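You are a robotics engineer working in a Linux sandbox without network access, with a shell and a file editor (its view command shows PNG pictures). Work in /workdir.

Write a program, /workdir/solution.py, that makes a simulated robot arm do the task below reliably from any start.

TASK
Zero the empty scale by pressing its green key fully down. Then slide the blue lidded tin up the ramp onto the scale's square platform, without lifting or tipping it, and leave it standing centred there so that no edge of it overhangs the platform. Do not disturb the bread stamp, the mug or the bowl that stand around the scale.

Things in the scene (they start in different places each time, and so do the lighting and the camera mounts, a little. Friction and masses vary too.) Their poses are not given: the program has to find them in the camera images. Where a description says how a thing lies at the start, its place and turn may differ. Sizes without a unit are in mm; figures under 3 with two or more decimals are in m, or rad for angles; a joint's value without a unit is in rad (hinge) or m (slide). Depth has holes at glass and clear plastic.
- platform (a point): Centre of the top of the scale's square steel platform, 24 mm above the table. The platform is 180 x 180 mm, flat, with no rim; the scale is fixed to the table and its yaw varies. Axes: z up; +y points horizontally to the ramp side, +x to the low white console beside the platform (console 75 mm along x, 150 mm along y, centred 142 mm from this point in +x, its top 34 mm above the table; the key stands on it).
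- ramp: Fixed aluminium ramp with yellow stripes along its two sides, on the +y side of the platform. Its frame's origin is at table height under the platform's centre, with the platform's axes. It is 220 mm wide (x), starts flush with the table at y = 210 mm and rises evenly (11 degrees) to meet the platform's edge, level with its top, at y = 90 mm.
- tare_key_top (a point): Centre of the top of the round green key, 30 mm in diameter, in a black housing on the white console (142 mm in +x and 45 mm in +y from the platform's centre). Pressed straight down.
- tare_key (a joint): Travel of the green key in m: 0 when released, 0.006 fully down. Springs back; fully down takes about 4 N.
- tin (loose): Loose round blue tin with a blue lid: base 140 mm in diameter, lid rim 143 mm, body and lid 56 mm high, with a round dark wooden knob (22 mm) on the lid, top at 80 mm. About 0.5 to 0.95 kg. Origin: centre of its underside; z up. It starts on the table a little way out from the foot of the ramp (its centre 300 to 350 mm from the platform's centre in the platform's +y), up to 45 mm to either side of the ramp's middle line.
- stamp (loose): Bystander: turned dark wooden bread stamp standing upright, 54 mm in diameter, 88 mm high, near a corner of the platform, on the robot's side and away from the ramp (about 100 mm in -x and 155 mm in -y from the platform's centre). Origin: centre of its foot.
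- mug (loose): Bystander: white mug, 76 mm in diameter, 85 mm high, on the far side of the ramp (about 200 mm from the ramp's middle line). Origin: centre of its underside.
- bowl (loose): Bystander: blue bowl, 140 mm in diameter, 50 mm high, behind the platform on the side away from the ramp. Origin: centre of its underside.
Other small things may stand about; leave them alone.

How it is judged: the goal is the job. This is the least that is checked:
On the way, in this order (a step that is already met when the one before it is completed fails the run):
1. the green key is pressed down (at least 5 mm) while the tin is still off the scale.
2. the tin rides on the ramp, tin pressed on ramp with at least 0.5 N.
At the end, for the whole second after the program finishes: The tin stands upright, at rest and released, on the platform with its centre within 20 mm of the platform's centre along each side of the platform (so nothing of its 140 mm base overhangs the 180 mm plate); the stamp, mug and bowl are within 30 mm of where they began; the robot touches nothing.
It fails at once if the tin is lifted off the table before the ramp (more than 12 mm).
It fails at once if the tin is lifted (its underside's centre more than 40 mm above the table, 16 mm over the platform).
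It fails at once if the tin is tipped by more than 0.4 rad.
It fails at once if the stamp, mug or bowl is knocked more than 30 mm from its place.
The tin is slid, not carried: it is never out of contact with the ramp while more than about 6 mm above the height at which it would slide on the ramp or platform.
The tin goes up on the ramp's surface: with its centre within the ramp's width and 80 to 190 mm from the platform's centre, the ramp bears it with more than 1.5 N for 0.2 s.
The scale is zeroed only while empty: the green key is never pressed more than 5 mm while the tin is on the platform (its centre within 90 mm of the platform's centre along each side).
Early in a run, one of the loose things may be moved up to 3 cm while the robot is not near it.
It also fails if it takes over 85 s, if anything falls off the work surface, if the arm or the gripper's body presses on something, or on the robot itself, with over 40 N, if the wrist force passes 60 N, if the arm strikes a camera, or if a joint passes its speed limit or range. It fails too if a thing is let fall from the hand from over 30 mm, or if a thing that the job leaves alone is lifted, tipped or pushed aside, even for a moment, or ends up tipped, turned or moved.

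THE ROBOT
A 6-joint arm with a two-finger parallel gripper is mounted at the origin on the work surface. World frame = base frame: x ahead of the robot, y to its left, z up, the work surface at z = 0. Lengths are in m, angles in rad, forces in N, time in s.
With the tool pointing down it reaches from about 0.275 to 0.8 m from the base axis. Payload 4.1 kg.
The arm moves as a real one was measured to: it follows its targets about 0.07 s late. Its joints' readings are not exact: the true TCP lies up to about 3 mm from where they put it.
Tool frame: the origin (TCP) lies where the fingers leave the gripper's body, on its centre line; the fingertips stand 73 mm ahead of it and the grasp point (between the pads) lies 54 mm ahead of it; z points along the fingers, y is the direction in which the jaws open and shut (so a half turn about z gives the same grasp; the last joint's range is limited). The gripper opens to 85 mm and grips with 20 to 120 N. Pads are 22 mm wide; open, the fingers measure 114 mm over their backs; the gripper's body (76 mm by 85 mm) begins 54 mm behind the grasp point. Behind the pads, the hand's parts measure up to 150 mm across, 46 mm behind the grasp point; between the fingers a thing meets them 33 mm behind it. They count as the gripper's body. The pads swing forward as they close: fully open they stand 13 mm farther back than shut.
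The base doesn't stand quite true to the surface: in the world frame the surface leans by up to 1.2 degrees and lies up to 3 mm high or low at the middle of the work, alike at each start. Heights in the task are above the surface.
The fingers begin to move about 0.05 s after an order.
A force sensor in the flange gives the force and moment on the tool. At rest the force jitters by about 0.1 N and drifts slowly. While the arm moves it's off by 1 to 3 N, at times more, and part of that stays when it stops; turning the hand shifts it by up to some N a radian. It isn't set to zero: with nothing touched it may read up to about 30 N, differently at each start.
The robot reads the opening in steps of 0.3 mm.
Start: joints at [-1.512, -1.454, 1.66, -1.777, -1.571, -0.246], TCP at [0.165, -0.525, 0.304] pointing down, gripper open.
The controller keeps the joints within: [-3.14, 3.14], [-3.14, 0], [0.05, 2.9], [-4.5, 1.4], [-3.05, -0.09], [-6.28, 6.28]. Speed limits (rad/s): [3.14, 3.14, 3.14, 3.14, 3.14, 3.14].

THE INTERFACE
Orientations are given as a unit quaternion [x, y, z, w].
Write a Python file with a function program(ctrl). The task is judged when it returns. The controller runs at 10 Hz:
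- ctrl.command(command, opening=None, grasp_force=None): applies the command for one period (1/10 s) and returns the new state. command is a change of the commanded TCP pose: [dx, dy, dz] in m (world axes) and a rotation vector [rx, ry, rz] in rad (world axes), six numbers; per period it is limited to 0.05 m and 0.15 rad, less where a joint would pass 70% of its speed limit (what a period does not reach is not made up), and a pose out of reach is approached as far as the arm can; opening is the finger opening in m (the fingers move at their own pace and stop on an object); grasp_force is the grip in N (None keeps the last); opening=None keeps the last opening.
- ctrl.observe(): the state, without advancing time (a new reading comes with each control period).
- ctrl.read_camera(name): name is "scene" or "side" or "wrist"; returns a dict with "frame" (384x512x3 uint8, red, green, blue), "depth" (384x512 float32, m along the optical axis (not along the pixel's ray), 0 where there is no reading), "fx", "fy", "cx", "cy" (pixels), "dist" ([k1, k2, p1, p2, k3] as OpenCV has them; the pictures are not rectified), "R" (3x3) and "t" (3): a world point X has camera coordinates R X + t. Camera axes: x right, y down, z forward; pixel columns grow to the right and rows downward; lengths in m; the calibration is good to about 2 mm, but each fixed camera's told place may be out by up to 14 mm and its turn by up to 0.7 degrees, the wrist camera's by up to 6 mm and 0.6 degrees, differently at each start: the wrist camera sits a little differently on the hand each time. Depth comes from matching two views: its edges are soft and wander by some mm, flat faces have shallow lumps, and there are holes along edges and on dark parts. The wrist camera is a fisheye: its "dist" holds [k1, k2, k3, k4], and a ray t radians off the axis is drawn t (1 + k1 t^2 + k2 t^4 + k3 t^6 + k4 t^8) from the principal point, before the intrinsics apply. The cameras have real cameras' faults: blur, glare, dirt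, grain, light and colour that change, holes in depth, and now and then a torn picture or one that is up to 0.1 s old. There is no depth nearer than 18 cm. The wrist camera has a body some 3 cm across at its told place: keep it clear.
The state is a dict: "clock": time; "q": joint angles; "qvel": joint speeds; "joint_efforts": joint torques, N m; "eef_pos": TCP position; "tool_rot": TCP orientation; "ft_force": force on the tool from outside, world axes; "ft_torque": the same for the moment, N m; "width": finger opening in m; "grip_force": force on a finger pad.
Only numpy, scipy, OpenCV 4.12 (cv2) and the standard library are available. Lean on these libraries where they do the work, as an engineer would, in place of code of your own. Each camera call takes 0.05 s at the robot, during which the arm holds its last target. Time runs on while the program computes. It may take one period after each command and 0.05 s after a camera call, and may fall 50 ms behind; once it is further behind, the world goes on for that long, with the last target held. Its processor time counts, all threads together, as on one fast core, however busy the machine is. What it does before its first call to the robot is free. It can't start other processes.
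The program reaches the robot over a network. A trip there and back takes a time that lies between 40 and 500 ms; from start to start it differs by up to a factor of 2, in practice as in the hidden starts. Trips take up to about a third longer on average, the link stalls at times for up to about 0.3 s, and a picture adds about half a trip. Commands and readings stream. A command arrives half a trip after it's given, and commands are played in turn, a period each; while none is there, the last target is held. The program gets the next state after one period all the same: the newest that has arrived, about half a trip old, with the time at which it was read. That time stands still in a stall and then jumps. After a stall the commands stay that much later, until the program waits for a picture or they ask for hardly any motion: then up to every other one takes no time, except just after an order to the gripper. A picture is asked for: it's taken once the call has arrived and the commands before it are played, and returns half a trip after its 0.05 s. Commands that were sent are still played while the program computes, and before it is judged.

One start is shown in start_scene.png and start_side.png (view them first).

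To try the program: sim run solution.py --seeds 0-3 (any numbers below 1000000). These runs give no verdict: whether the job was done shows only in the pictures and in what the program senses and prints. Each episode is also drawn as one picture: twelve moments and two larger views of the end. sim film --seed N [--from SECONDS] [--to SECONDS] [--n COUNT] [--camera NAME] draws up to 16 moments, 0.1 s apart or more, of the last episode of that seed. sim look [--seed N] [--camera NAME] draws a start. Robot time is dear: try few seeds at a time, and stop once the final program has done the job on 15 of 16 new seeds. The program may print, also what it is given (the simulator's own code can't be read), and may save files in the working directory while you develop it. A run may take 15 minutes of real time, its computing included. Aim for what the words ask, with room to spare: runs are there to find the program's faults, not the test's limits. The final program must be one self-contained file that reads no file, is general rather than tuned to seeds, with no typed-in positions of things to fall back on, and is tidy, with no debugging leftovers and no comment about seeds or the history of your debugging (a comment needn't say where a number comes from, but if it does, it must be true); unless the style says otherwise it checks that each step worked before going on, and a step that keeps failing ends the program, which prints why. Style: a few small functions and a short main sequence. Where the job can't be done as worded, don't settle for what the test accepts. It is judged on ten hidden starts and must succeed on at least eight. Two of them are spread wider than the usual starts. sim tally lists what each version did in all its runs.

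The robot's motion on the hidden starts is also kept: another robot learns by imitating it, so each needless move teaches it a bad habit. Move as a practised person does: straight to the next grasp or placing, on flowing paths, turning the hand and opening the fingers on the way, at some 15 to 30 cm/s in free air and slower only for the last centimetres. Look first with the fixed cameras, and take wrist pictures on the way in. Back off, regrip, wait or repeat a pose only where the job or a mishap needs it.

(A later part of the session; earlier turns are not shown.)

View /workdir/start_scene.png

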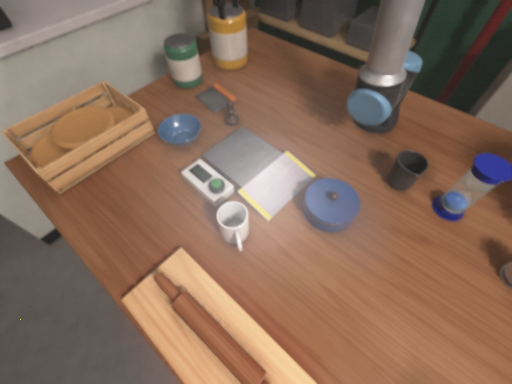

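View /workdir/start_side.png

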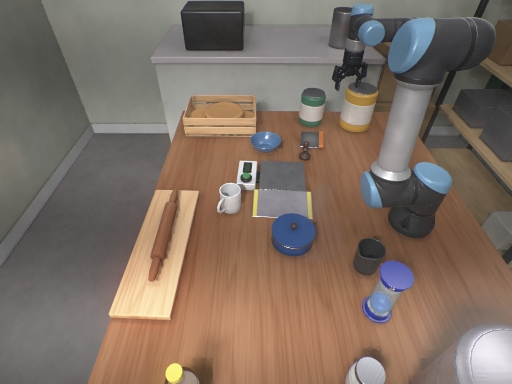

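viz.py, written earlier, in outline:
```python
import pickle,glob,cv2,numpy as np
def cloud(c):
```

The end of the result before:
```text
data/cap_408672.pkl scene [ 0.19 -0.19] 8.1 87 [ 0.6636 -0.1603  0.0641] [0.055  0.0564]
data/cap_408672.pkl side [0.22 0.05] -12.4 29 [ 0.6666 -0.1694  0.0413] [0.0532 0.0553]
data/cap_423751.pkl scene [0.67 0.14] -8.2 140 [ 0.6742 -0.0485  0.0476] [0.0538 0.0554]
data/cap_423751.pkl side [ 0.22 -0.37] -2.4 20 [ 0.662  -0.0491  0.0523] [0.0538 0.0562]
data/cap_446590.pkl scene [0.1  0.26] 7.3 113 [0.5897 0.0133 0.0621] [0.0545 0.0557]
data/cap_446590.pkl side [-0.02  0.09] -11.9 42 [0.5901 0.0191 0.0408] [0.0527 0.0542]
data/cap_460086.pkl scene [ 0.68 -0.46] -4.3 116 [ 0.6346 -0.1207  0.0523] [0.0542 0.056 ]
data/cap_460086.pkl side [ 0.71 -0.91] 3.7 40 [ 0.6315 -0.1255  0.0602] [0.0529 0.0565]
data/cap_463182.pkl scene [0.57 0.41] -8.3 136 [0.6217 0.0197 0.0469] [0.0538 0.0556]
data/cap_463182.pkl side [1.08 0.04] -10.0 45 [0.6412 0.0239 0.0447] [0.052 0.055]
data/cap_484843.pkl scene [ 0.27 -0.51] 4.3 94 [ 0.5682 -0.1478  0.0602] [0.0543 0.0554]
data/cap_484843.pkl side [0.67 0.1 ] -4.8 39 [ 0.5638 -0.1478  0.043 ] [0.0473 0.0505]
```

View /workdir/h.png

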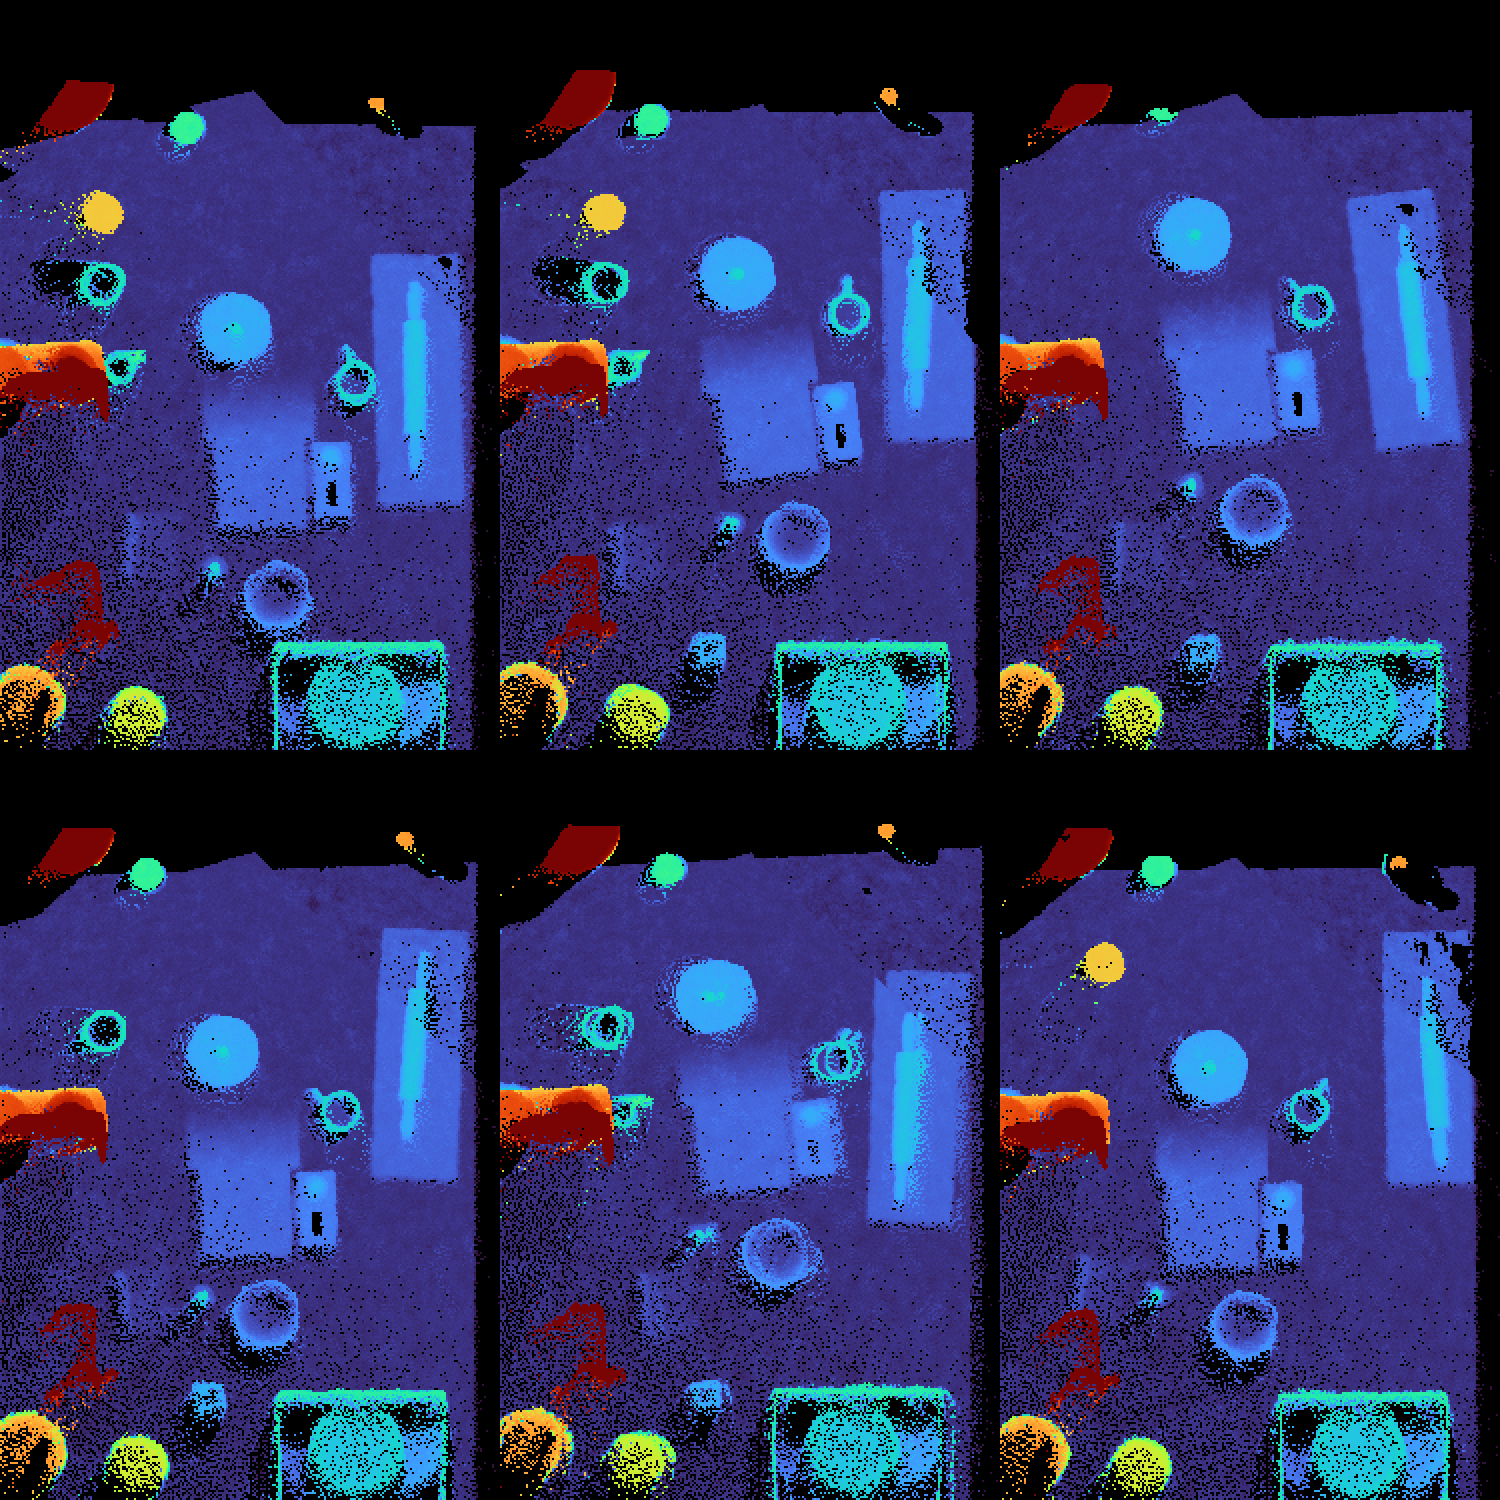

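```bash
cd /workdir; cat > solution.py <<'E'
"""Zero the scale with its green key, then push the tin up the ramp to the platform's centre."""
from collections import namedtuple

import cv2
import numpy as np
from scipy.interpolate import BSpline
from scipy.optimize import least_squares
from scipy.spatial.transform import Rotation
from scipy.special import expit

cv2.setNumThreads(1)

# The things (m). Places on the scale are in the platform's frame, heights above the table.
PLATFORM_HALF, PLATFORM_TOP = 0.090, 0.024
RAMP_HALF, RAMP_FOOT = 0.110, 0.210
CONSOLE_X, CONSOLE_HALF, CONSOLE_TOP = 0.142, (0.0375, 0.075), 0.034
KEY_XY, KEY_RADIUS, KEY_TRAVEL = np.array([0.142, 0.045]), 0.015, 0.006
TIN_RADIUS, LID_RADIUS, LID_TOP = 0.070, 0.0715, 0.056

# The hand (m).
TIP_SHUT, TIP_OPEN, OPENING, PAD_HALF = 0.073, 0.060, 0.085, 0.011

PERIOD = 0.1
UP = np.array([0.0, 0.0, 1.0])

View = namedtuple("View", "xy height hsv table eye")


class Failure(Exception):
    """A step did not work."""


# ---------------------------------------------------------------- seeing

def rot2(angle):
    return np.array([[np.cos(angle), -np.sin(angle)], [np.sin(angle), np.cos(angle)]])


def to_scale(scale, xy):
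    """World xy in the platform's frame; scale is (x, y, yaw)."""
    return (xy - scale[:2]) @ rot2(scale[2])


def table_z(table, xy):
    return xy @ table[:2] + table[2]


def fit_table(points):
    """The plane z = a x + b y + c through the bare table."""
    near = points[np.abs(points[:, 2]) < 0.03][::5]
    if len(near) < 500:
        raise Failure("the table is not in the picture")
    rows = np.c_[near[:, :2], np.ones(len(near))]
    table = np.array([0.0, 0.0, np.percentile(near[:, 2], 35)])
    for band in (0.012, 0.008, 0.005, 0.004, 0.003):
        on = np.abs(near[:, 2] - rows @ table) < band
        table = np.linalg.lstsq(rows[on], near[on, 2], rcond=None)[0]
    return table


def look(ctrl, name):
    """A picture as coloured points within the arm's reach, with heights above the table."""
    cam = ctrl.read_camera(name)
    v, u = np.nonzero((cam["depth"] > 0) & (cam["depth"] < 1.7))
    fisheye = len(cam["dist"]) == 4
    if fisheye:
        middle = np.hypot(u - cam["cx"], v - cam["cy"]) < 1.25 * cam["fx"]
        v, u = v[middle], u[middle]
    if len(u) < 5000:
        raise Failure(f"the {name} camera gives no depth")
    lens = np.array([[cam["fx"], 0, cam["cx"]], [0, cam["fy"], cam["cy"]], [0, 0, 1]])
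    undistort = cv2.fisheye.undistortPoints if fisheye else cv2.undistortPoints
    rays = undistort(np.c_[u, v].astype(float)[:, None], lens, cam["dist"])[:, 0]
    points = (np.c_[rays, np.ones(len(rays))] * cam["depth"][v, u, None] - cam["t"]) @ cam["R"]
    keep = (np.hypot(points[:, 0], points[:, 1]) < 0.95) & (points[:, 0] > 0.15)
    keep &= (points[:, 2] > -0.04) & (points[:, 2] < 0.12)
    points = points[keep]
    table = fit_table(points)
    hsv = cv2.cvtColor(cv2.GaussianBlur(cam["frame"], (3, 3), 0), cv2.COLOR_RGB2HSV)
    return View(points[:, :2], points[:, 2] - table_z(table, points[:, :2]),
                hsv[v[keep], u[keep]], table, -cam["t"] @ cam["R"])


def deck_height(y):
    """Height of table, ramp or platform along the ramp's middle line."""
    return np.interp(y, [PLATFORM_HALF, RAMP_FOOT], [PLATFORM_TOP, 0.0])


def scale_shape(xy, blur, margin=0.0):
    """Height of platform, ramp and console with soft edges, grown by a margin."""
    x, y = xy[..., 0], xy[..., 1]

    def box(dx, dy, half_x, half_y):
        return expit((np.minimum(half_x - np.abs(dx), half_y - np.abs(dy)) + margin) / blur)

    ramp_y, ramp_half = (RAMP_FOOT + PLATFORM_HALF) / 2, (RAMP_FOOT - PLATFORM_HALF) / 2
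    deck = box(x, y - ramp_half, PLATFORM_HALF, PLATFORM_HALF + ramp_half)
    deck = np.maximum(deck, box(x, y - ramp_y, RAMP_HALF, ramp_half))
    return np.maximum(deck * deck_height(y - margin),
                      CONSOLE_TOP * box(x - CONSOLE_X, y, *CONSOLE_HALF))


def search_scale(view, cell=0.008):
    """Rough (x, y, yaw) of the scale: its shape matched all over the view's height map."""
    corner = view.xy.min(axis=0)
    index = ((view.xy - corner) / cell).astype(int)
    size = index.max(axis=0) + 1
    flat = np.ravel_multi_index(index.T, size)
    count = np.bincount(flat, minlength=size.prod())
    heights = np.bincount(flat, np.clip(view.height, 0, 0.045), size.prod()) / np.maximum(count, 1)
    half = 30
    heights = np.pad(heights.reshape(size), half).astype(np.float32)
    grid = np.moveaxis(np.mgrid[-half:half + 1, -half:half + 1], 0, -1) * cell
    matches = []
    for yaw in np.radians(np.arange(-180, 180, 10)):
        local = grid @ rot2(yaw)
        shape = scale_shape(local, cell / 3).astype(np.float32)
        mask = (scale_shape(local, 0.001, 0.03) > 0.001).astype(np.float32)
        cost = cv2.matchTemplate(heights, shape, cv2.TM_SQDIFF, mask=mask) / mask.sum()
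        least, _, (j, i), _ = cv2.minMaxLoc(cost)
        matches.append((least, *(corner + (np.array([i, j]) + 0.5) * cell), yaw))
    return np.array(min(matches)[1:])


def fit_scale(view, scale):
    """Refine a rough (x, y, yaw) of the scale on the view's points."""
    for blur in (0.005, 0.002):
        near = scale_shape(to_scale(scale, view.xy), 0.001, 0.025) > 0.001
        near = np.flatnonzero(near & (view.height < 0.042))
        if len(near) < 1000:
            raise Failure("too little of the scale is in view")
        near = near[::len(near) // 4000 + 1]
        xy, height = view.xy[near], view.height[near]
        fit = least_squares(lambda pose: scale_shape(to_scale(pose, xy), blur) - height, scale,
                            loss="soft_l1", f_scale=0.004, x_scale=[1, 1, 8], ftol=1e-3, max_nfev=12)
        scale = fit.x
    if np.mean(np.abs(fit.fun) < 0.006) < 0.75:
        raise Failure("nothing in view has the scale's shape")
    return scale


def find_key(view, scale):
    """World position of the centre of the green key's top."""
    hue, saturation, _ = view.hsv.T
    green = (hue > 40) & (hue < 95) & (saturation > 60) & (view.height > CONSOLE_TOP + 0.010)
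    green &= np.linalg.norm(to_scale(scale, view.xy) - KEY_XY, axis=1) < 2 * KEY_RADIUS
    if green.sum() < 12:
        raise Failure("the green key is not seen on the console")
    height = np.percentile(view.height[green], 70)
    xy = view.xy[green & (view.height > height - 0.004)].mean(axis=0)
    return np.r_[xy, table_z(view.table, xy) + height]


def find_tin(view, around, within, base=0.0):
    """World xy of the tin: a circle fitted to the outline of its blue lid."""
    hue, saturation, _ = view.hsv.T
    lid = (hue > 95) & (hue < 135) & (saturation > 50) & (np.abs(view.height - base - LID_TOP) < 0.008)
    lid = view.xy[lid & (np.linalg.norm(view.xy - around, axis=1) < within + LID_RADIUS)]
    if len(lid) < 150:
        raise Failure("the blue tin is not seen")
    centre = np.median(lid, axis=0)
    for _ in range(3):
        lid_near = lid[np.linalg.norm(lid - centre, axis=1) < LID_RADIUS + 0.02]
        outline = cv2.convexHull(lid_near.astype(np.float32))[:, 0]
        fit = least_squares(lambda c: np.linalg.norm(outline - c, axis=1) - LID_RADIUS, centre,
                            loss="soft_l1", f_scale=0.002)
        centre = fit.x
    if np.median(np.abs(fit.fun)) > 0.006:
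        raise Failure("the blue thing in view is not the tin's lid")
    return centre
E
cat > t1.py <<'E'
import pickle,glob,time,numpy as np
from solution import *
np.set_printoptions(precision=4,suppress=True)
class C:
    def __init__(s,c):s.c=c
    def read_camera(s,n):return s.c
for f in sorted(glob.glob('data/cap*.pkl')):
    d=pickle.load(open(f,'rb'))
    for n in('scene','side'):
      for c in d[n]:
        try:
            t0=time.process_time();v=look(C(c),n);t1=time.process_time();s0=search_scale(v);t2=time.process_time();s=fit_scale(v,s0);t3=time.process_time()
            k=find_key(v,s);t=find_tin(v,s[:2]+rot2(s[2])@[0,.325],.12);t4=time.process_time()
            print(f[9:15],n,s0,s,'key',to_scale(s,k[:2]),round(k[2]-table_z(v.table,k[:2]),4),'tin',to_scale(s,t),np.diff([t0,t1,t2,t3,t4]).round(3))
        except Failure as e: print(f,n,e)
E
OMP_NUM_THREADS=1 OPENBLAS_NUM_THREADS=1 python3 t1.py
```

```text
408672 scene [ 0.514 -0.215  0.   ] [ 0.5197 -0.2162  0.0369] key [0.1442 0.0481] 0.0554 tin [-0.0393  0.3101] [0.172 0.516 0.038 0.018]
408672 scene [ 0.514  -0.2186  0.    ] [ 0.5196 -0.216   0.036 ] key [0.144  0.0491] 0.0547 tin [-0.0404  0.312 ] [0.12  0.502 0.038 0.02 ]
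408672 side [ 0.53   -0.2261  0.    ] [ 0.5267 -0.224   0.0489] key [0.1397 0.0492] 0.054 tin [-0.0381  0.3161] [0.036 0.467 0.026 0.013]
408672 side [ 0.5301 -0.2281  0.    ] [ 0.5272 -0.2249  0.053 ] key [0.1423 0.0494] 0.0533 tin [-0.0361  0.3143] [0.027 0.512 0.024 0.013]
423751 scene [ 0.538  -0.1202  0.1745] [ 0.5378 -0.1148  0.1389] key [0.1425 0.047 ] 0.0545 tin [-0.0157  0.3216] [0.106 0.51  0.052 0.027]
423751 scene [ 0.538  -0.1166  0.1745] [ 0.5378 -0.1141  0.1365] key [0.1433 0.0478] 0.0546 tin [-0.0166  0.3211] [0.111 0.56  0.04  0.02 ]
423751 side [ 0.53   -0.1204  0.1745] [ 0.5287 -0.1152  0.1296] key [0.1422 0.0489] 0.054 tin [-0.0171  0.323 ] [0.031 0.576 0.056 0.019]
423751 side [ 0.5301 -0.1192  0.1745] [ 0.5283 -0.1157  0.1357] key [0.1445 0.0469] 0.0549 tin [-0.0132  0.3224] [0.048 0.546 0.029 0.016]
446590 scene [ 0.45   -0.0578  0.1745] [ 0.4503 -0.049   0.1155] key [0.1438 0.0473] 0.0551 tin [-0.0241  0.3317] [0.052 0.622 0.074 0.023]
446590 scene [ 0.45   -0.0569  0.1745] [ 0.4504 -0.0491  0.1138] key [0.1442 0.046 ] 0.056 tin [-0.0241  0.3319] [0.107 0.579 0.051 0.022]
446590 side [ 0.458  -0.0556  0.1745] [ 0.4552 -0.0482  0.1295] key [0.1422 0.0488] 0.0529 tin [-0.023   0.3346] [0.034 0.515 0.032 0.016]
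446590 side [ 0.458  -0.0506  0.1745] [ 0.4546 -0.0462  0.1279] key [0.141 0.047] 0.0544 tin [-0.0205  0.3313] [0.03  0.486 0.027 0.014]
460086 scene [ 0.49   -0.1796  0.    ] [ 0.4915 -0.1752  0.0359] key [0.1443 0.0475] 0.0553 tin [-0.0352  0.3233] [0.114 0.553 0.05  0.02 ]
460086 scene [ 0.49   -0.1789  0.    ] [ 0.4914 -0.175   0.0316] key [0.1433 0.0473] 0.0549 tin [-0.0363  0.3228] [0.053 0.528 0.055 0.024]
460086 side [ 0.49   -0.1767  0.    ] [ 0.4914 -0.1818  0.0406] key [0.1427 0.0494] 0.0537 tin [-0.0299  0.3289] [0.032 0.5   0.025 0.014]
460086 side [ 0.49   -0.1763  0.    ] [ 0.4906 -0.1805  0.05  ] key [0.1436 0.0447] 0.0527 tin [-0.0288  0.3287] [0.046 0.565 0.028 0.008]
463182 scene [ 0.482  -0.0578  0.1745] [ 0.4828 -0.0426  0.1023] key [0.1439 0.0471] 0.0548 tin [-0.0339  0.3033] [0.058 0.589 0.051 0.019]
463182 scene [ 0.482  -0.0566  0.1745] [ 0.4831 -0.0422  0.1061] key [0.1432 0.0458] 0.0552 tin [-0.0323  0.3027] [0.049 0.604 0.054 0.023]
463182 side [ 0.506  -0.0598  0.1745] [ 0.5061 -0.0431  0.1063] key [0.1431 0.0508] 0.0532 tin [-0.0348  0.3056] [0.036 0.498 0.019 0.013]
463182 side [ 0.506  -0.0536  0.1745] [ 0.5051 -0.0426  0.1063] key [0.1441 0.0492] 0.053 tin [-0.0319  0.3037] [0.029 0.543 0.017 0.019]
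484843 scene [ 0.418  -0.2016  0.    ] [ 0.4238 -0.1984  0.0076] key [0.1435 0.0488] 0.0546 tin [0.0017 0.3129] [0.106 0.416 0.026 0.014]
484843 scene [ 0.418  -0.2043  0.    ] [ 0.4235 -0.1985  0.0055] key [0.144  0.0487] 0.0554 tin [0.0011 0.3144] [0.052 0.586 0.034 0.022]
484843 side [ 0.418  -0.1997  0.    ] [ 0.4195 -0.1975  0.0181] key [0.1453 0.0488] 0.0502 tin [0.0052 0.3152] [0.035 0.556 0.027 0.015]
484843 side [ 0.418 -0.196  0.   ] [ 0.4199 -0.1977  0.0155] key [0.1432 0.0533] 0.0492 tin [0.0036 0.3185] [0.035 0.581 0.029 0.016]
```

```bash
cd /workdir; cp solution.py see0.py; cat > act0.py <<'E'

def hand_rot(heading, lean=0.0):
    """Fingers down and leaning towards the heading (a world xy direction), camera in front."""
    ahead = np.r_[heading, 0.0] / np.linalg.norm(heading)
    x = np.cos(lean) * ahead + np.sin(lean) * UP
    z = np.sin(lean) * ahead - np.cos(lean) * UP
    return Rotation.from_matrix(np.c_[x, np.cross(z, x), z])

def curve(*points):
    degree = min(2, len(points) - 1)
    knots = np.r_[[0] * degree, np.linspace(0, 1, len(points) - degree + 1), [1] * degree]
    return BSpline(knots, np.array(points), degree)(np.linspace(0, 1, 100))

class Arm:
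    def __init__(self, ctrl):
        self.ctrl = ctrl
        self.state = ctrl.observe()
        self.pos = np.array(self.state["eef_pos"])
        self.rot = Rotation.from_quat(self.state["tool_rot"])
        self.speed = 0.0
    def step(self, pos, rot=None, opening=None):
        rot = self.rot if rot is None else rot
        self.state = self.ctrl.command(np.r_[pos - self.pos, (rot * self.rot.inv()).as_rotvec()], opening)
        self.speed = np.linalg.norm(pos - self.pos) / PERIOD
        self.pos, self.rot = np.array(pos), rot
    def follow(self, path, rot=None, speed=0.28, arrive=0.0, opening=None):
        along = np.r_[0, np.cumsum(np.linalg.norm(np.diff(path, axis=0), axis=1))]
        start = self.rot
        turn = np.zeros(3) if rot is None else (rot * start.inv()).as_rotvec()
        done = 0.0
        A=0.6
        while done < along[-1]:
            brake = np.sqrt(arrive ** 2 + 2 * A * (along[-1] - done) + (A*PERIOD/2)**2) - A*PERIOD/2
            done = min(along[-1], done + PERIOD * max(0.01,min(speed, self.speed + A * PERIOD, brake)))
            pos = np.array([np.interp(done, along, axis) for axis in path.T])
            self.step(pos, Rotation.from_rotvec(turn * done / along[-1]) * start, opening)

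def program(ctrl):
    np.set_printoptions(precision=4,suppress=True)
    arm=Arm(ctrl)
    v=look(ctrl,'scene'); s=fit_scale(v,search_scale(v)); key=find_key(v,s)
    tin=find_tin(v,s[:2]+rot2(s[2])@[0,.325],.12)
    print('scene',s,key,tin,v.table)
    down=hand_rot(rot2(s[2])@[0,-1])
    hover=key+UP*(0.09+TIP_SHUT)
    arm.follow(curve(arm.pos,np.r_[(arm.pos[:2]+hover[:2])/2,arm.pos[2]],hover),down,opening=0.0)
    arm.step(arm.pos);arm.step(arm.pos)
    v=look(ctrl,'wrist'); s=fit_scale(v,s); key=find_key(v,s)
    print('wrist',s,key,to_scale(s,key[:2]),v.table)
    arm.follow(curve(arm.pos,key+UP*(TIP_SHUT+.04),key+UP*(TIP_SHUT+.012)),speed=.15)
    for _ in range(3): arm.step(arm.pos)
    f0=arm.state['ft_force'][2]
    for i in range(50):
        arm.step(arm.pos-UP*.0006)
        f=arm.state['ft_force'][2]-f0
        print(round(arm.state['clock'],2),round((arm.pos[2]-key[2]-TIP_SHUT)*1e3,2),round((arm.state['eef_pos'][2]-key[2]-TIP_SHUT)*1e3,2),round(f,2))
        if f>8:break
    for i in range(4):
        arm.step(arm.pos);print(round((arm.state['eef_pos'][2]-key[2]-TIP_SHUT)*1e3,2),arm.state['ft_force'][2]-f0)
    ctrl.read_camera('wrist');ctrl.read_camera('scene')
    LEAN=np.radians(20)
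    def tcp(centre,goal,table,s,gap=0,lift=0):
        h=(goal-tin)/np.linalg.norm(goal-tin); r=hand_rot(h,LEAN)
        reach=np.sqrt(TIN_RADIUS**2-(OPENING/2)**2)
        xy=centre-h*(reach+gap)
        y=to_scale(s,centre)[1]
        z=np.interp(y,[.07,.10,.141,.16,.28],[.024,.0113,.003,.0026,0])+0.028+table_z(table,xy)+lift
        return np.r_[xy,z]-r.apply([PAD_HALF,0,TIP_OPEN]),r
    p,r=tcp(tin,s[:2],v.table,s,.04,.10)
    top=np.r_[arm.pos[:2],p[2]+.02]
    arm.follow(curve(arm.pos,arm.pos+UP*.03))
    arm.follow(curve(arm.pos,top,p),r,opening=OPENING)
    arm.step(arm.pos);arm.step(arm.pos)
    v=look(ctrl,'wrist'); tin=find_tin(v,tin,.05)
    try: s2=fit_scale(v,s)
    except Failure as e: s2=e
    print('wrist2',tin,s2,v.table)
    p,r=tcp(tin,s[:2],v.table,s,.025,0)
    arm.follow(curve(arm.pos,p+UP*.05,p),r,speed=.2)
    path=np.array([p]+[tcp(c,s[:2],v.table,s)[0] for c in np.linspace(tin,s[:2],100)])
    arm.follow(path,speed=.07)
    arm.step(arm.pos);arm.step(arm.pos)
    ctrl.read_camera('wrist')
    p,r=tcp(s[:2],s[:2],v.table,s,.03,0)
    arm.follow(curve(arm.pos,p,p+UP*.1))
    arm.step(arm.pos);arm.step(arm.pos)
    for n in ('wrist','scene','side'):
        try:
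            v=look(ctrl,n);t=find_tin(v,s[:2],.06,PLATFORM_TOP);s3=fit_scale(v,s);print(n,to_scale(s,t),to_scale(s3,t))
        except Failure as e: print(n,e)
E
cat > wrap.py <<'E'


import pickle as _pk
class _Rec:
    def __init__(s,c): s.c=c; s.log=[]; s.pics=[]
    def observe(s): return s.c.observe()
    def command(s,command,opening=None,grasp_force=None):
        st=s.c.command(command,opening,grasp_force); s.log.append((np.array(command),opening,dict(st))); return st
    def read_camera(s,n):
        c=s.c.read_camera(n); s.pics.append((n,len(s.log),dict(c))); return c
_program=program
def program(ctrl):
    r=_Rec(ctrl)
    try: _program(r)
    finally:
        n=len(r.pics)
        r.read_camera('scene'); r.read_camera('side')
        name='data/run_%06d.pkl'%int(abs(r.pics[-2][2]['t'][0])*1e6)
        _pk.dump((r.log,r.pics),open(name,'wb')); print(name)
E
cat see0.py act0.py wrap.py > explore.py; sim run explore.py --seeds 0-0; ls pics . 
```

```text
seed 0: ran (21.57 s, 0.44 s of it while the program computed)
  peaks (forces smoothed over 0.04 s; joint_speed as a share of its limit): {'wrist_N': 23.0, 'joint_speed': 0.25}
  printed:
    scene [ 0.4503 -0.049   0.1155] [0.5877 0.0146 0.0627] [0.3882 0.2777] [0.002  0.0047 0.0063]
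    wrist [ 0.4589 -0.0433  0.1298] [0.5954 0.0168 0.0595] [0.1431 0.0419] [ 0.0223  0.0024 -0.0102]
    4.97 11.4 12.0 -0.15
    5.08 10.8 11.55 0.16
    5.17 10.2 11.0 0.21
    5.28 9.6 10.34 0.07
    5.38 9.0 9.78 0.33
    5.48 8.4 9.19 0.15
    5.58 7.8 8.58 0.13
    5.68 7.2 7.99 0.33
    5.78 6.6 7.38 0.15
    5.88 6.0 6.83 0.18
    5.98 5.4 6.18 0.23
    6.08 4.8 5.59 -0.21
    6.18 4.2 4.98 0.08
    6.28 3.6 4.39 -0.26
    6.38 3.0 3.83 -0.27
    6.48 2.4 3.19 0.2
    6.58 1.8 2.58 0.31
    6.67 1.2 2.03 0.35
    6.78 0.6 1.38 0.16
    6.88 0.0 0.78 0.06
    6.98 -0.6 0.18 0.25
    7.08 -1.2 -0.42 -0.09
    7.17 -1.8 -0.97 0.05
    7.28 -2.4 -1.61 0.14
    7.38 -3.0 -2.22 0.09
    7.47 -3.6 -2.71 0.95
    7.58 -4.2 -3.28 1.38
    7.68 -4.8 -3.9 1.81
    7.78 -5.4 -4.49 1.54
    7.88 -6.0 -5.07 2.5
    7.98 -6.6 -5.66 2.42
    8.08 -7.2 -6.23 2.86
    8.18 -7.8 -6.82 3.24
    8.28 -8.4 -7.4 3.49
    8.38 -9.0 -7.93 3.44
    8.48 -9.6 -8.55 6.02
    8.58 -10.2 -8.8 13.93
    -8.98 20.797075062404076
    -8.98 20.849280871109816
    -8.98 20.51836678265615
    -8.98 20.787459354380175
    wrist2 [0.3931 0.2857] [ 0.4588 -0.0408  0.1271] [ 0.0169  0.0048 -0.01  ]
    wrist [0.0009 0.0074] [0.0018 0.0055]
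    scene [-0.0079  0.0007] [0.0008 0.0047]
    side [-0.005   0.0046] [-0.0001  0.0059]
    data/run_446590.pkl
seed 0 drawn, picture: /workdir/pics/film_7_0.png
1 run
.:
act0.py
cap.py
data
explore.py
h.png
o.png
pics
see0.py
solution.py
start_scene.png
start_side.png
t1.py
v2.py
viz.py
w.png
wrap.py

pics:
film_7_0.png
```

View /workdir/pics/film_7_0.png

```bash
cd /workdir; cat > show.py <<'E'
import sys
from viz import *
np.set_printoptions(precision=1,suppress=True,linewidth=200)
log,pics=pickle.load(open(sys.argv[1],'rb'))
W=[c for n,i,c in pics if n=='wrist']
rows=[]
for c in W:
    P=cloud(c);h=cv2.applyColorMap(np.clip((P[...,2]+.02)/.12*255,0,255).astype('u1'),cv2.COLORMAP_TURBO);h[c['depth']==0]=0
    rows.append(cv2.resize(np.vstack([c['frame'][50:290,130:380,::-1],h[50:290,130:380]]),None,fx=1.6,fy=1.6,interpolation=cv2.INTER_CUBIC))
cv2.imwrite('w.png',np.hstack(rows))
print([(n,i) for n,i,c in pics])
f0=log[0][2]['ft_force']
if len(sys.argv)>2:
  for i,(c,o,s) in enumerate(log):
    if i>=int(sys.argv[2]):print(i,round(s['clock'],2),c[:3]*1e3,s['eef_pos']*1e3,s['ft_force']-f0,round(s['width']*1e3,1))
E
python3 show.py data/run_446590.pkl 80
```

View /workdir/w.png

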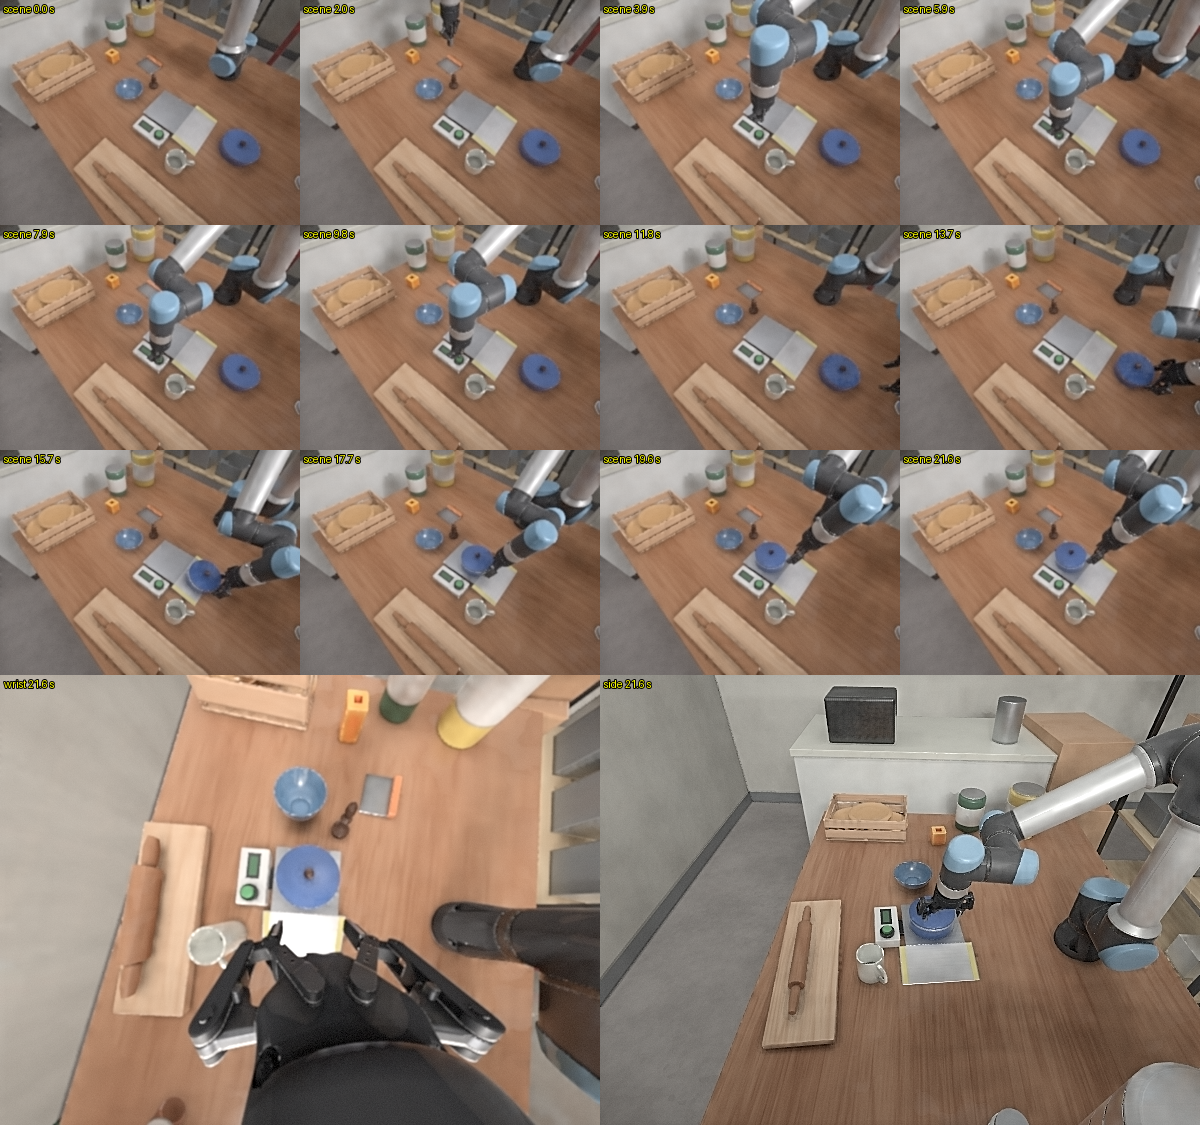

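```text
[('scene', 0), ('wrist', 31), ('wrist', 83), ('scene', 83), ('wrist', 109), ('wrist', 172), ('wrist', 182), ('scene', 182), ('side', 182), ('scene', 182), ('side', 182)]
80 8.78 [0. 0. 0.] [595.6  16.8 123.5] [-7.6  1.2 20.9] 0.0
81 8.88 [0. 0. 0.] [595.6  16.8 123.6] [-7.9  1.2 20.6] 0.0
82 8.98 [0. 0. 0.] [595.5  16.8 123.5] [-8.   1.2 20.9] 0.0
83 9.36 [0. 0. 6.] [595.5  16.8 123.7] [-5.7  1.3 15.6] 0.0
84 9.45 [ 0.  0. 12.] [595.4  16.8 126.8] [1.2 0.3 2.4] -0.0
85 9.57 [0.  0.  9.4] [595.4  16.8 137.3] [ 2.2 -0.   1.9] 0.0
86 9.67 [0.  0.  2.6] [595.3  16.8 144.7] [ 1.8 -0.5 -0.1] 0.0
87 9.77 [-1.8  2.9  7.7] [595.5  16.8 150.9] [1.8 0.2 0.4] 0.0
88 9.86 [-6.3 10.4  7.5] [594.6  17.9 155.2] [ 1.6 -0.2 -0.6] 6.0
89 9.97 [-10.1  16.6   5.9] [590.7  24.4 163.3] [ 1.4 -0.4 -0.9] 21.9
90 10.07 [-13.5  22.1   4.5] [582.8  37.5 170.2] [ 2.6 -0.1 -0.5] 37.1
91 10.17 [-14.5  23.8   3. ] [571.2  56.7 175.5] [ 1.9  0.6 -0.6] 51.9
92 10.27 [-14.5  23.8   2. ] [557.3  79.6 179.4] [ 1.6 -0.2 -0.9] 66.6
93 10.37 [-14.6  23.9   1.3] [542.8 103.4 181.9] [ 2.1 -0.5 -1.1] 80.1
94 10.47 [-14.6  23.9   0.8] [528.2 127.3 183.6] [ 2.9  0.6 -0.6] 85.1
95 10.56 [-14.6  23.9   0.4] [514.9 149.2 184.6] [ 2.5 -0.1 -0.7] 85.1
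96 10.67 [-14.6  23.9   0.1] [499.1 175.1 185.2] [ 2.8 -0.5 -0. ] 85.1
97 10.77 [-14.6  23.9  -0.2] [484.6 199.  185.5] [ 1.4 -0.5 -0.7] 85.1
98 10.87 [-14.6  23.9  -0.4] [470.  222.9 185.4] [ 1.3 -0.8 -1.4] 85.1
99 10.97 [-14.6  23.9  -0.6] [455.4 246.8 185.2] [ 2.3  0.1 -1.6] 85.1
100 11.07 [-14.6  23.9  -0.7] [440.8 270.7 184.7] [ 2.3 -0.1 -2.2] 85.1
101 11.16 [-14.6  23.9  -0.9] [427.5 292.6 184.1] [ 1.1  0.4 -2.4] 85.1
102 11.27 [-14.6  23.9  -1. ] [411.7 318.5 183.2] [ 1.4 -0.2 -1.5] 85.1
103 11.37 [-11.7  19.3  -0.9] [397.2 342.4 182.3] [ 1.5 -0.8 -1.9] 85.1
104 11.47 [-8.6 14.1 -0.7] [383.8 364.1 181.4] [ 1.2 -0.3 -3.3] 85.1
105 11.57 [-5.5  9.  -0.5] [373.4 381.  180.6] [ 1.3  0.  -2.5] 85.1
106 11.66 [-2.1  3.4 -0.2] [366.6 392.1 180. ] [ 1.6 -0.5 -1.9] 85.1
107 11.76 [0. 0. 0.] [362.3 399.  179.7] [ 1.2 -0.4 -2.1] 85.1
108 11.87 [0. 0. 0.] [361.  401.3 179.5] [ 1.3 -0.5 -2.5] 85.1
109 12.12 [ 1.1 -0.7 -5.8] [361.1 401.2 179.5] [ 1.8 -0.7 -1.9] 85.1
110 12.23 [  2.1  -1.3 -11.7] [362.  400.7 174.9] [ 1.2  0.  -0.8] 85.1
111 12.33 [  2.7  -1.6 -17.7] [363.9 399.7 164.5] [ 1.5  0.1 -0.3] 85.1
112 12.43 [  2.2  -1.3 -19.8] [366.5 398.2 148.2] [ 1.4  0.1 -1.5] 85.1
113 12.53 [  1.4  -0.9 -19.9] [368.8 396.7 128.7] [ 1.6  0.9 -1.8] 85.1
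114 12.63 [  0.6  -0.3 -14.8] [370.3 395.7 108.9] [ 1.2 -0.1 -2.4] 85.1
115 12.73 [ 0.1 -0.1 -8.8] [371.  395.2  92.9] [ 1.3 -0.6 -3.1] 85.1
116 12.83 [ 0.  -0.  -2.1] [371.2 395.   82.8] [ 1.5 -0.5 -3.1] 85.1
117 12.93 [ 1.4 -6.9 -0. ] [371.2 394.7  79.1] [ 1.1  0.8 -2.8] 85.1
118 13.03 [ 1.4 -6.9 -0. ] [372.2 390.2  78.7] [ 1.6 -0.7 -2.5] 85.1
119 13.13 [ 1.4 -6.9 -0. ] [373.7 382.8  78.7] [ 1.4 -0.2 -2. ] 85.1
120 13.22 [ 1.4 -6.9 -0. ] [375.  376.5  78.8] [ 1.4 -0.6 -2.4] 85.1
121 13.33 [ 1.4 -6.9 -0. ] [376.5 369.1  78.8] [ 1.2 -0.  -2.5] 85.1
122 13.43 [ 1.4 -6.9 -0. ] [377.8 362.3  78.7] [-1.1  1.9 -1.9] 85.1
123 13.53 [ 1.4 -6.9 -0. ] [379.2 355.5  78.8] [ 1.1  2.4 -2.7] 85.1
124 13.63 [ 1.4 -6.9 -0. ] [380.6 348.6  78.8] [ 1.   1.5 -2.4] 85.1
125 13.73 [ 1.4 -6.9 -0. ] [382.  341.8  78.8] [ 1.4  2.1 -1.7] 85.1
126 13.83 [ 1.4 -6.9 -0. ] [383.3 334.9  78.8] [ 0.5  1.6 -1.7] 85.1
127 13.93 [ 1.4 -6.9 -0. ] [384.6 328.6  78.8] [ 0.9  1.4 -1.3] 85.1
128 14.03 [ 1.4 -6.9  0.1] [386.1 321.2  78.8] [ 0.9  2.4 -1.2] 85.1
129 14.13 [ 1.4 -6.9  0.1] [387.5 314.3  78.8] [ 1.1  2.1 -1.7] 85.1
130 14.23 [ 1.4 -6.9  0.1] [388.8 307.6  78.9] [ 0.9  2.  -1.6] 85.1
131 14.33 [ 1.4 -6.9  0.1] [390.1 301.2  79.1] [ 1.2  2.6 -1.6] 85.1
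132 14.43 [ 1.4 -6.9  0.1] [391.4 294.4  79.2] [ 1.1  2.4 -2.4] 85.1
133 14.53 [ 1.4 -6.9  0.1] [392.7 288.1  79.3] [ 1.   2.7 -1.2] 85.1
134 14.62 [ 1.4 -6.9  0.1] [394.1 281.2  79.5] [ 1.   2.3 -1.9] 85.1
135 14.72 [ 1.4 -6.9  0.1] [395.5 274.3  79.6] [ 0.9  2.2 -1.5] 85.1
136 14.82 [ 1.4 -6.9  0.1] [396.8 267.5  79.8] [ 0.8  2.7 -1.4] 85.1
137 14.93 [ 1.4 -6.9  0.1] [398.2 260.6  79.9] [ 1.3  2.3 -2. ] 85.1
138 15.03 [ 1.4 -6.9  0.1] [399.6 253.7  80. ] [ 0.9  2.4 -1.7] 85.1
139 15.13 [ 1.4 -6.9  0.1] [401.1 246.3  80.2] [ 0.4  2.7 -1.6] 85.1
140 15.23 [ 1.4 -6.9  0.1] [402.4 239.4  80.3] [ 1.5  2.4 -1.8] 85.1
141 15.33 [ 1.4 -6.9  0.1] [403.8 232.6  80.5] [ 0.9  2.9 -2. ] 85.1
142 15.43 [ 1.4 -6.9  0.1] [405.2 225.7  80.6] [ 1.3  2.5 -1.9] 85.1
143 15.53 [ 1.4 -6.9  0.1] [406.5 218.8  80.7] [ 1.   2.3 -2.1] 85.1
144 15.62 [ 1.4 -6.9  0.1] [407.8 212.5  80.8] [ 2.1  2.9 -2. ] 85.1
145 15.73 [ 1.4 -6.9  0.1] [409.3 205.1  81. ] [ 1.8  2.5 -2. ] 85.1
146 15.83 [ 1.4 -6.9  0.1] [410.6 198.2  81.1] [ 1.2  2.5 -2.2] 85.1
147 15.93 [ 1.4 -6.9  0.1] [412.  191.4  81.2] [ 1.6  2.7 -2.8] 85.1
148 16.02 [ 1.4 -6.8  1. ] [413.2 185.1  81.3] [ 1.6  1.7 -2.7] 85.1
149 16.13 [ 1.3 -6.7  1.4] [414.8 177.8  82.2] [0.7 4.4 0.5] 85.1
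150 16.23 [ 1.3 -6.7  1.4] [416.2 171.1  83.5] [0.8 4.7 1.1] 85.1
151 16.33 [ 1.3 -6.7  1.4] [417.6 164.4  84.9] [0.7 4.5 1.2] 85.1
152 16.4 [ 1.3 -6.7  1.4] [418.5 159.9  85.9] [0.2 4.2 1.1] 85.1
153 16.53 [ 1.3 -6.7  1.4] [420.3 151.   87.7] [1.  3.1 1.4] 85.1
154 16.63 [ 1.3 -6.5  2.3] [421.4 145.2  88.9] [0.6 5.2 1.4] 85.1
155 16.73 [ 1.3 -6.3  2.7] [422.6 138.7  90.6] [ 1.3  3.4 -2.4] 85.1
156 16.83 [ 1.3 -6.3  2.7] [423.8 132.2  93. ] [ 1.1  3.2 -2.1] 85.1
157 16.93 [ 1.3 -6.3  2.7] [425.1 125.9  95.8] [ 1.4  2.6 -1.4] 85.1
158 17.03 [ 1.3 -6.4  2.4] [426.4 119.6  98.6] [0.8 2.9 0.8] 85.1
159 17.12 [ 1.4 -6.8  0.3] [427.7 113.7 101. ] [0.9 2.4 1.3] 85.1
160 17.23 [ 1.4 -6.9 -0. ] [428.9 106.5 102.2] [ 1.4  0.6 -3.9] 85.1
161 17.33 [ 1.4 -6.9 -0. ] [430.3  99.6 102.3] [ 1.4  1.  -4.4] 85.1
162 17.43 [ 1.4 -6.9 -0. ] [431.6  92.7 102.2] [ 1.1  0.9 -4.2] 85.1
163 17.52 [ 1.4 -6.9 -0. ] [432.9  86.4 102.2] [ 1.1  1.8 -4.1] 85.1
164 17.63 [ 1.4 -6.9 -0. ] [434.4  79.  102.2] [ 1.4  1.8 -3.8] 85.1
165 17.73 [ 1.4 -6.9 -0. ] [435.8  72.1 102.2] [ 1.   1.7 -3.3] 85.1
166 17.83 [ 1.4 -6.9 -0. ] [437.2  65.3 102.2] [ 1.3  1.8 -2.9] 85.1
167 17.93 [ 1.4 -6.9 -0. ] [438.4  59.  102.2] [ 1.4  1.7 -2.4] 85.1
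168 18.02 [ 1.3 -6.4 -0. ] [439.8  52.1 102.3] [ 1.4  1.5 -2.2] 85.1
169 18.13 [ 0.1 -0.3 -0. ] [441.3  44.9 102.3] [ 1.   1.6 -2.1] 85.1
170 18.23 [0. 0. 0.] [441.9  41.8 102.3] [ 1.   0.7 -2.1] 85.1
171 18.33 [0. 0. 0.] [441.9  41.5 102.3] [ 1.2  1.  -2.2] 85.1
172 18.62 [-1.1  5.8  1.1] [441.8  42.  102.3] [ 1.3 -1.2 -2.6] 85.1
173 18.72 [-1.8  8.9  7.5] [440.9  46.4 103.3] [ 1.6 -1.3 -3.7] 85.1
174 18.82 [-1.5  7.3 16.1] [439.3  54.2 109.3] [ 1.3  0.6 -4.3] 85.1
175 18.92 [-0.9  4.7 23.2] [437.8  61.8 123.4] [ 1.7  0.4 -3.9] 85.1
176 19.02 [-0.4  2.  22.1] [436.9  67.  144.9] [ 1.6 -0.5 -2.9] 85.1
177 19.12 [-0.1  0.6 16.2] [436.6  69.7 167. ] [ 1.2 -0.  -0.1] 85.1
178 19.21 [-0.   0.1 10.2] [436.3  70.6 182.4] [ 1.4 -0.2 -2. ] 85.1
179 19.32 [-0.   0.   3.6] [436.2  70.9 195.7] [ 1.3 -0.7 -1.8] 85.1
180 19.42 [0. 0. 0.] [436.2  70.9 201.4] [ 1.6 -0.4 -1.9] 85.1
181 19.51 [0. 0. 0.] [436.1  70.9 202.4] [ 1.9 -0.4 -2.4] 85.1
```

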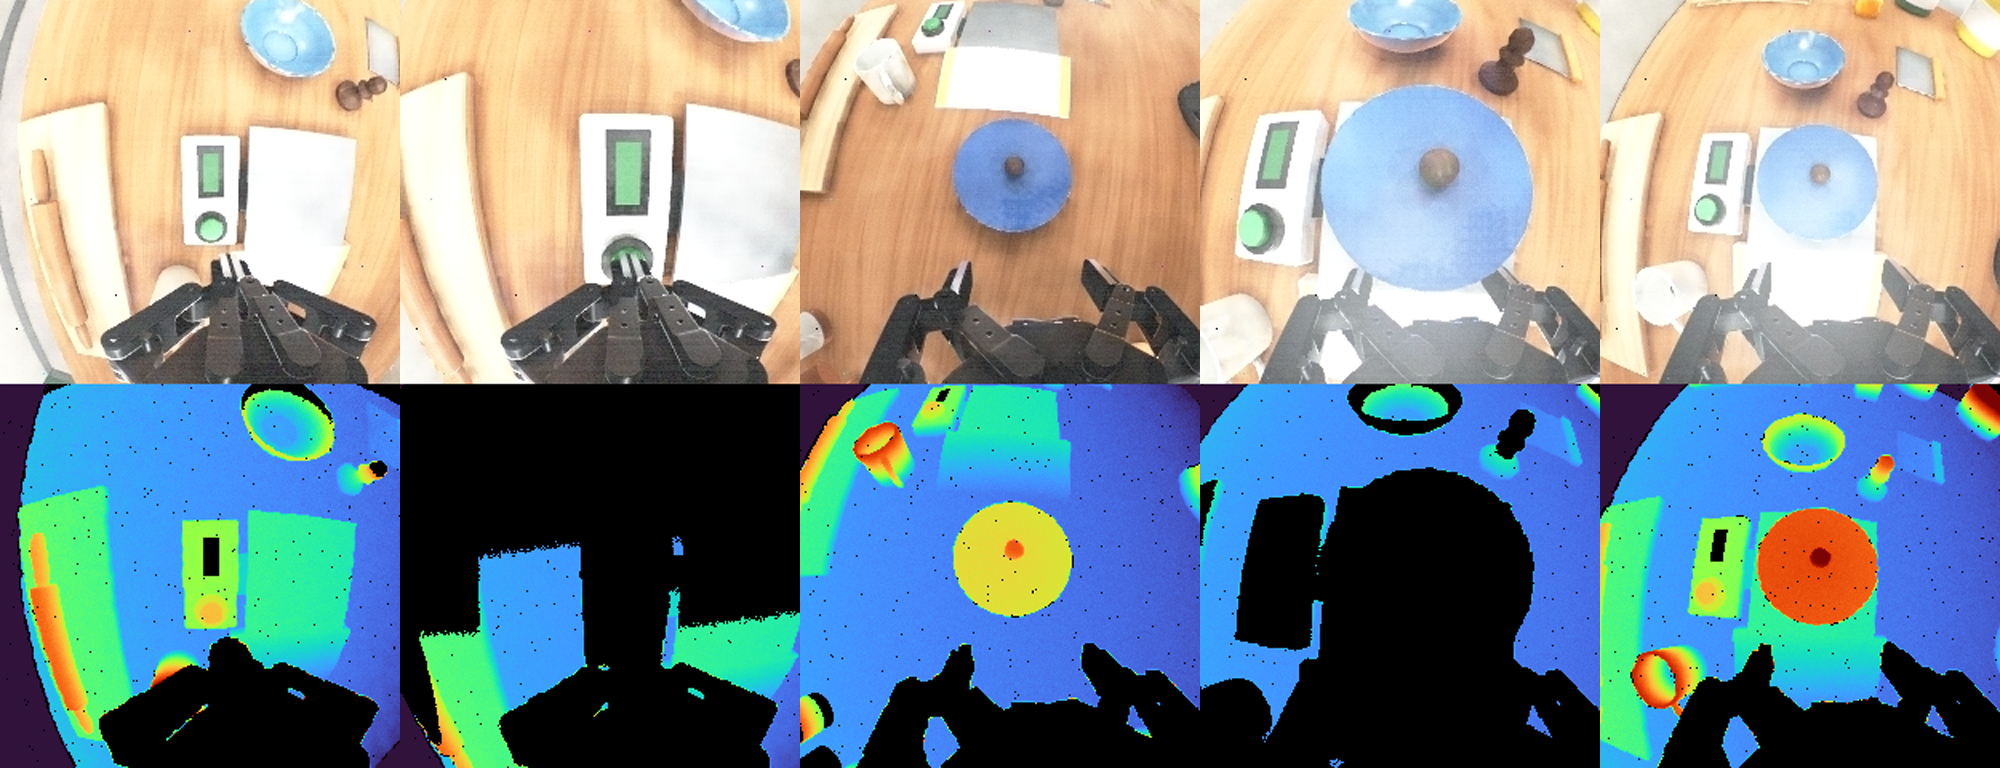

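```bash
cd /workdir; cat > t2.py <<'E'
import pickle,numpy as np
from see0 import *
class C:
    def __init__(s,c):s.c=c
    def read_camera(s,n):return s.c
log,pics=pickle.load(open('data/run_446590.pkl','rb'))
v=look(C(pics[1][2]),'');s=fit_scale(v,np.array([.4589,-.0433,.13]));k=find_key(v,s)
r=np.linalg.norm(v.xy-k[:2],axis=1)*1e3
for a in range(0,32,2):
    m=(r>=a)&(r<a+2);print(a,m.sum(),np.percentile(v.height[m]*1e3,[10,50,90]).round(1),np.median(v.hsv[m],0))
L=to_scale(s,v.xy)*1e3
print('along y');
for a in list(range(-102,-80,2))+list(range(70,130,10)):
    m=(abs(L[:,0])<70)&(L[:,1]>=a)&(L[:,1]<a+2);print(a,m.sum(),m.sum() and np.median(v.height[m]*1e3).round(1))
print('console')
for a in list(range(-86,-66,2))+list(range(66,86,2)):
    m=(abs(L[:,0]-142)<30)&(L[:,1]>=a)&(L[:,1]<a+2);print(a,m.sum(),m.sum() and np.median(v.height[m]*1e3).round(1))
E
python3 t2.py
```

```text
0 3 [56.1 56.5 57.1] [ 67.  75. 252.]
2 9 [55.5 56.  56.5] [ 67.  75. 252.]
4 15 [55.7 56.3 56.7] [ 67.  74. 253.]
6 21 [55.2 56.2 57.2] [ 66.  72. 250.]
8 28 [54.7 56.2 57.1] [ 66.  68. 242.]
10 41 [46.8 54.7 56.3] [ 66.  63. 193.]
12 40 [45.7 53.  56.4] [ 66.  52. 179.]
14 39 [45.4 47.5 56.2] [ 65.  41. 145.]
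16 44 [43.9 46.2 55.4] [ 64.5  19.5 161. ]
18 54 [34.5 44.8 46.7] [ 60.    3.5 192.5]
20 53 [33.7 41.7 46.7] [ 63.   2. 225.]
22 51 [33.5 36.5 46.3] [ 52.   1. 239.]
24 51 [33.4 34.5 45.7] [  0.   0. 255.]
26 54 [33.3 34.3 37.3] [  0.   0. 255.]
28 56 [33.2 34.1 35.5] [  0.   0. 255.]
30 69 [33.5 34.3 35.4] [  0.   0. 255.]
along y
-102 40 -0.2
-100 37 -0.0
-98 41 0.0
-96 31 0.2
-94 29 1.5
-92 5 5.7
-90 2 21.3
-88 36 22.7
-86 42 23.7
-84 44 24.0
-82 45 24.2
70 31 24.2
80 35 24.1
90 35 23.8
100 34 22.5
110 29 20.5
120 28 18.1
console
-86 26 -0.0
-84 18 -0.3
-82 10 0.5
-80 23 0.9
-78 0 0
-76 2 21.7
-74 26 30.6
-72 25 33.7
-70 21 34.1
-68 25 34.4
66 18 35.4
68 10 34.3
70 16 34.2
72 15 33.7
74 9 32.8
76 1 29.6
78 0 0
80 0 0
82 0 0
84 0 0
```

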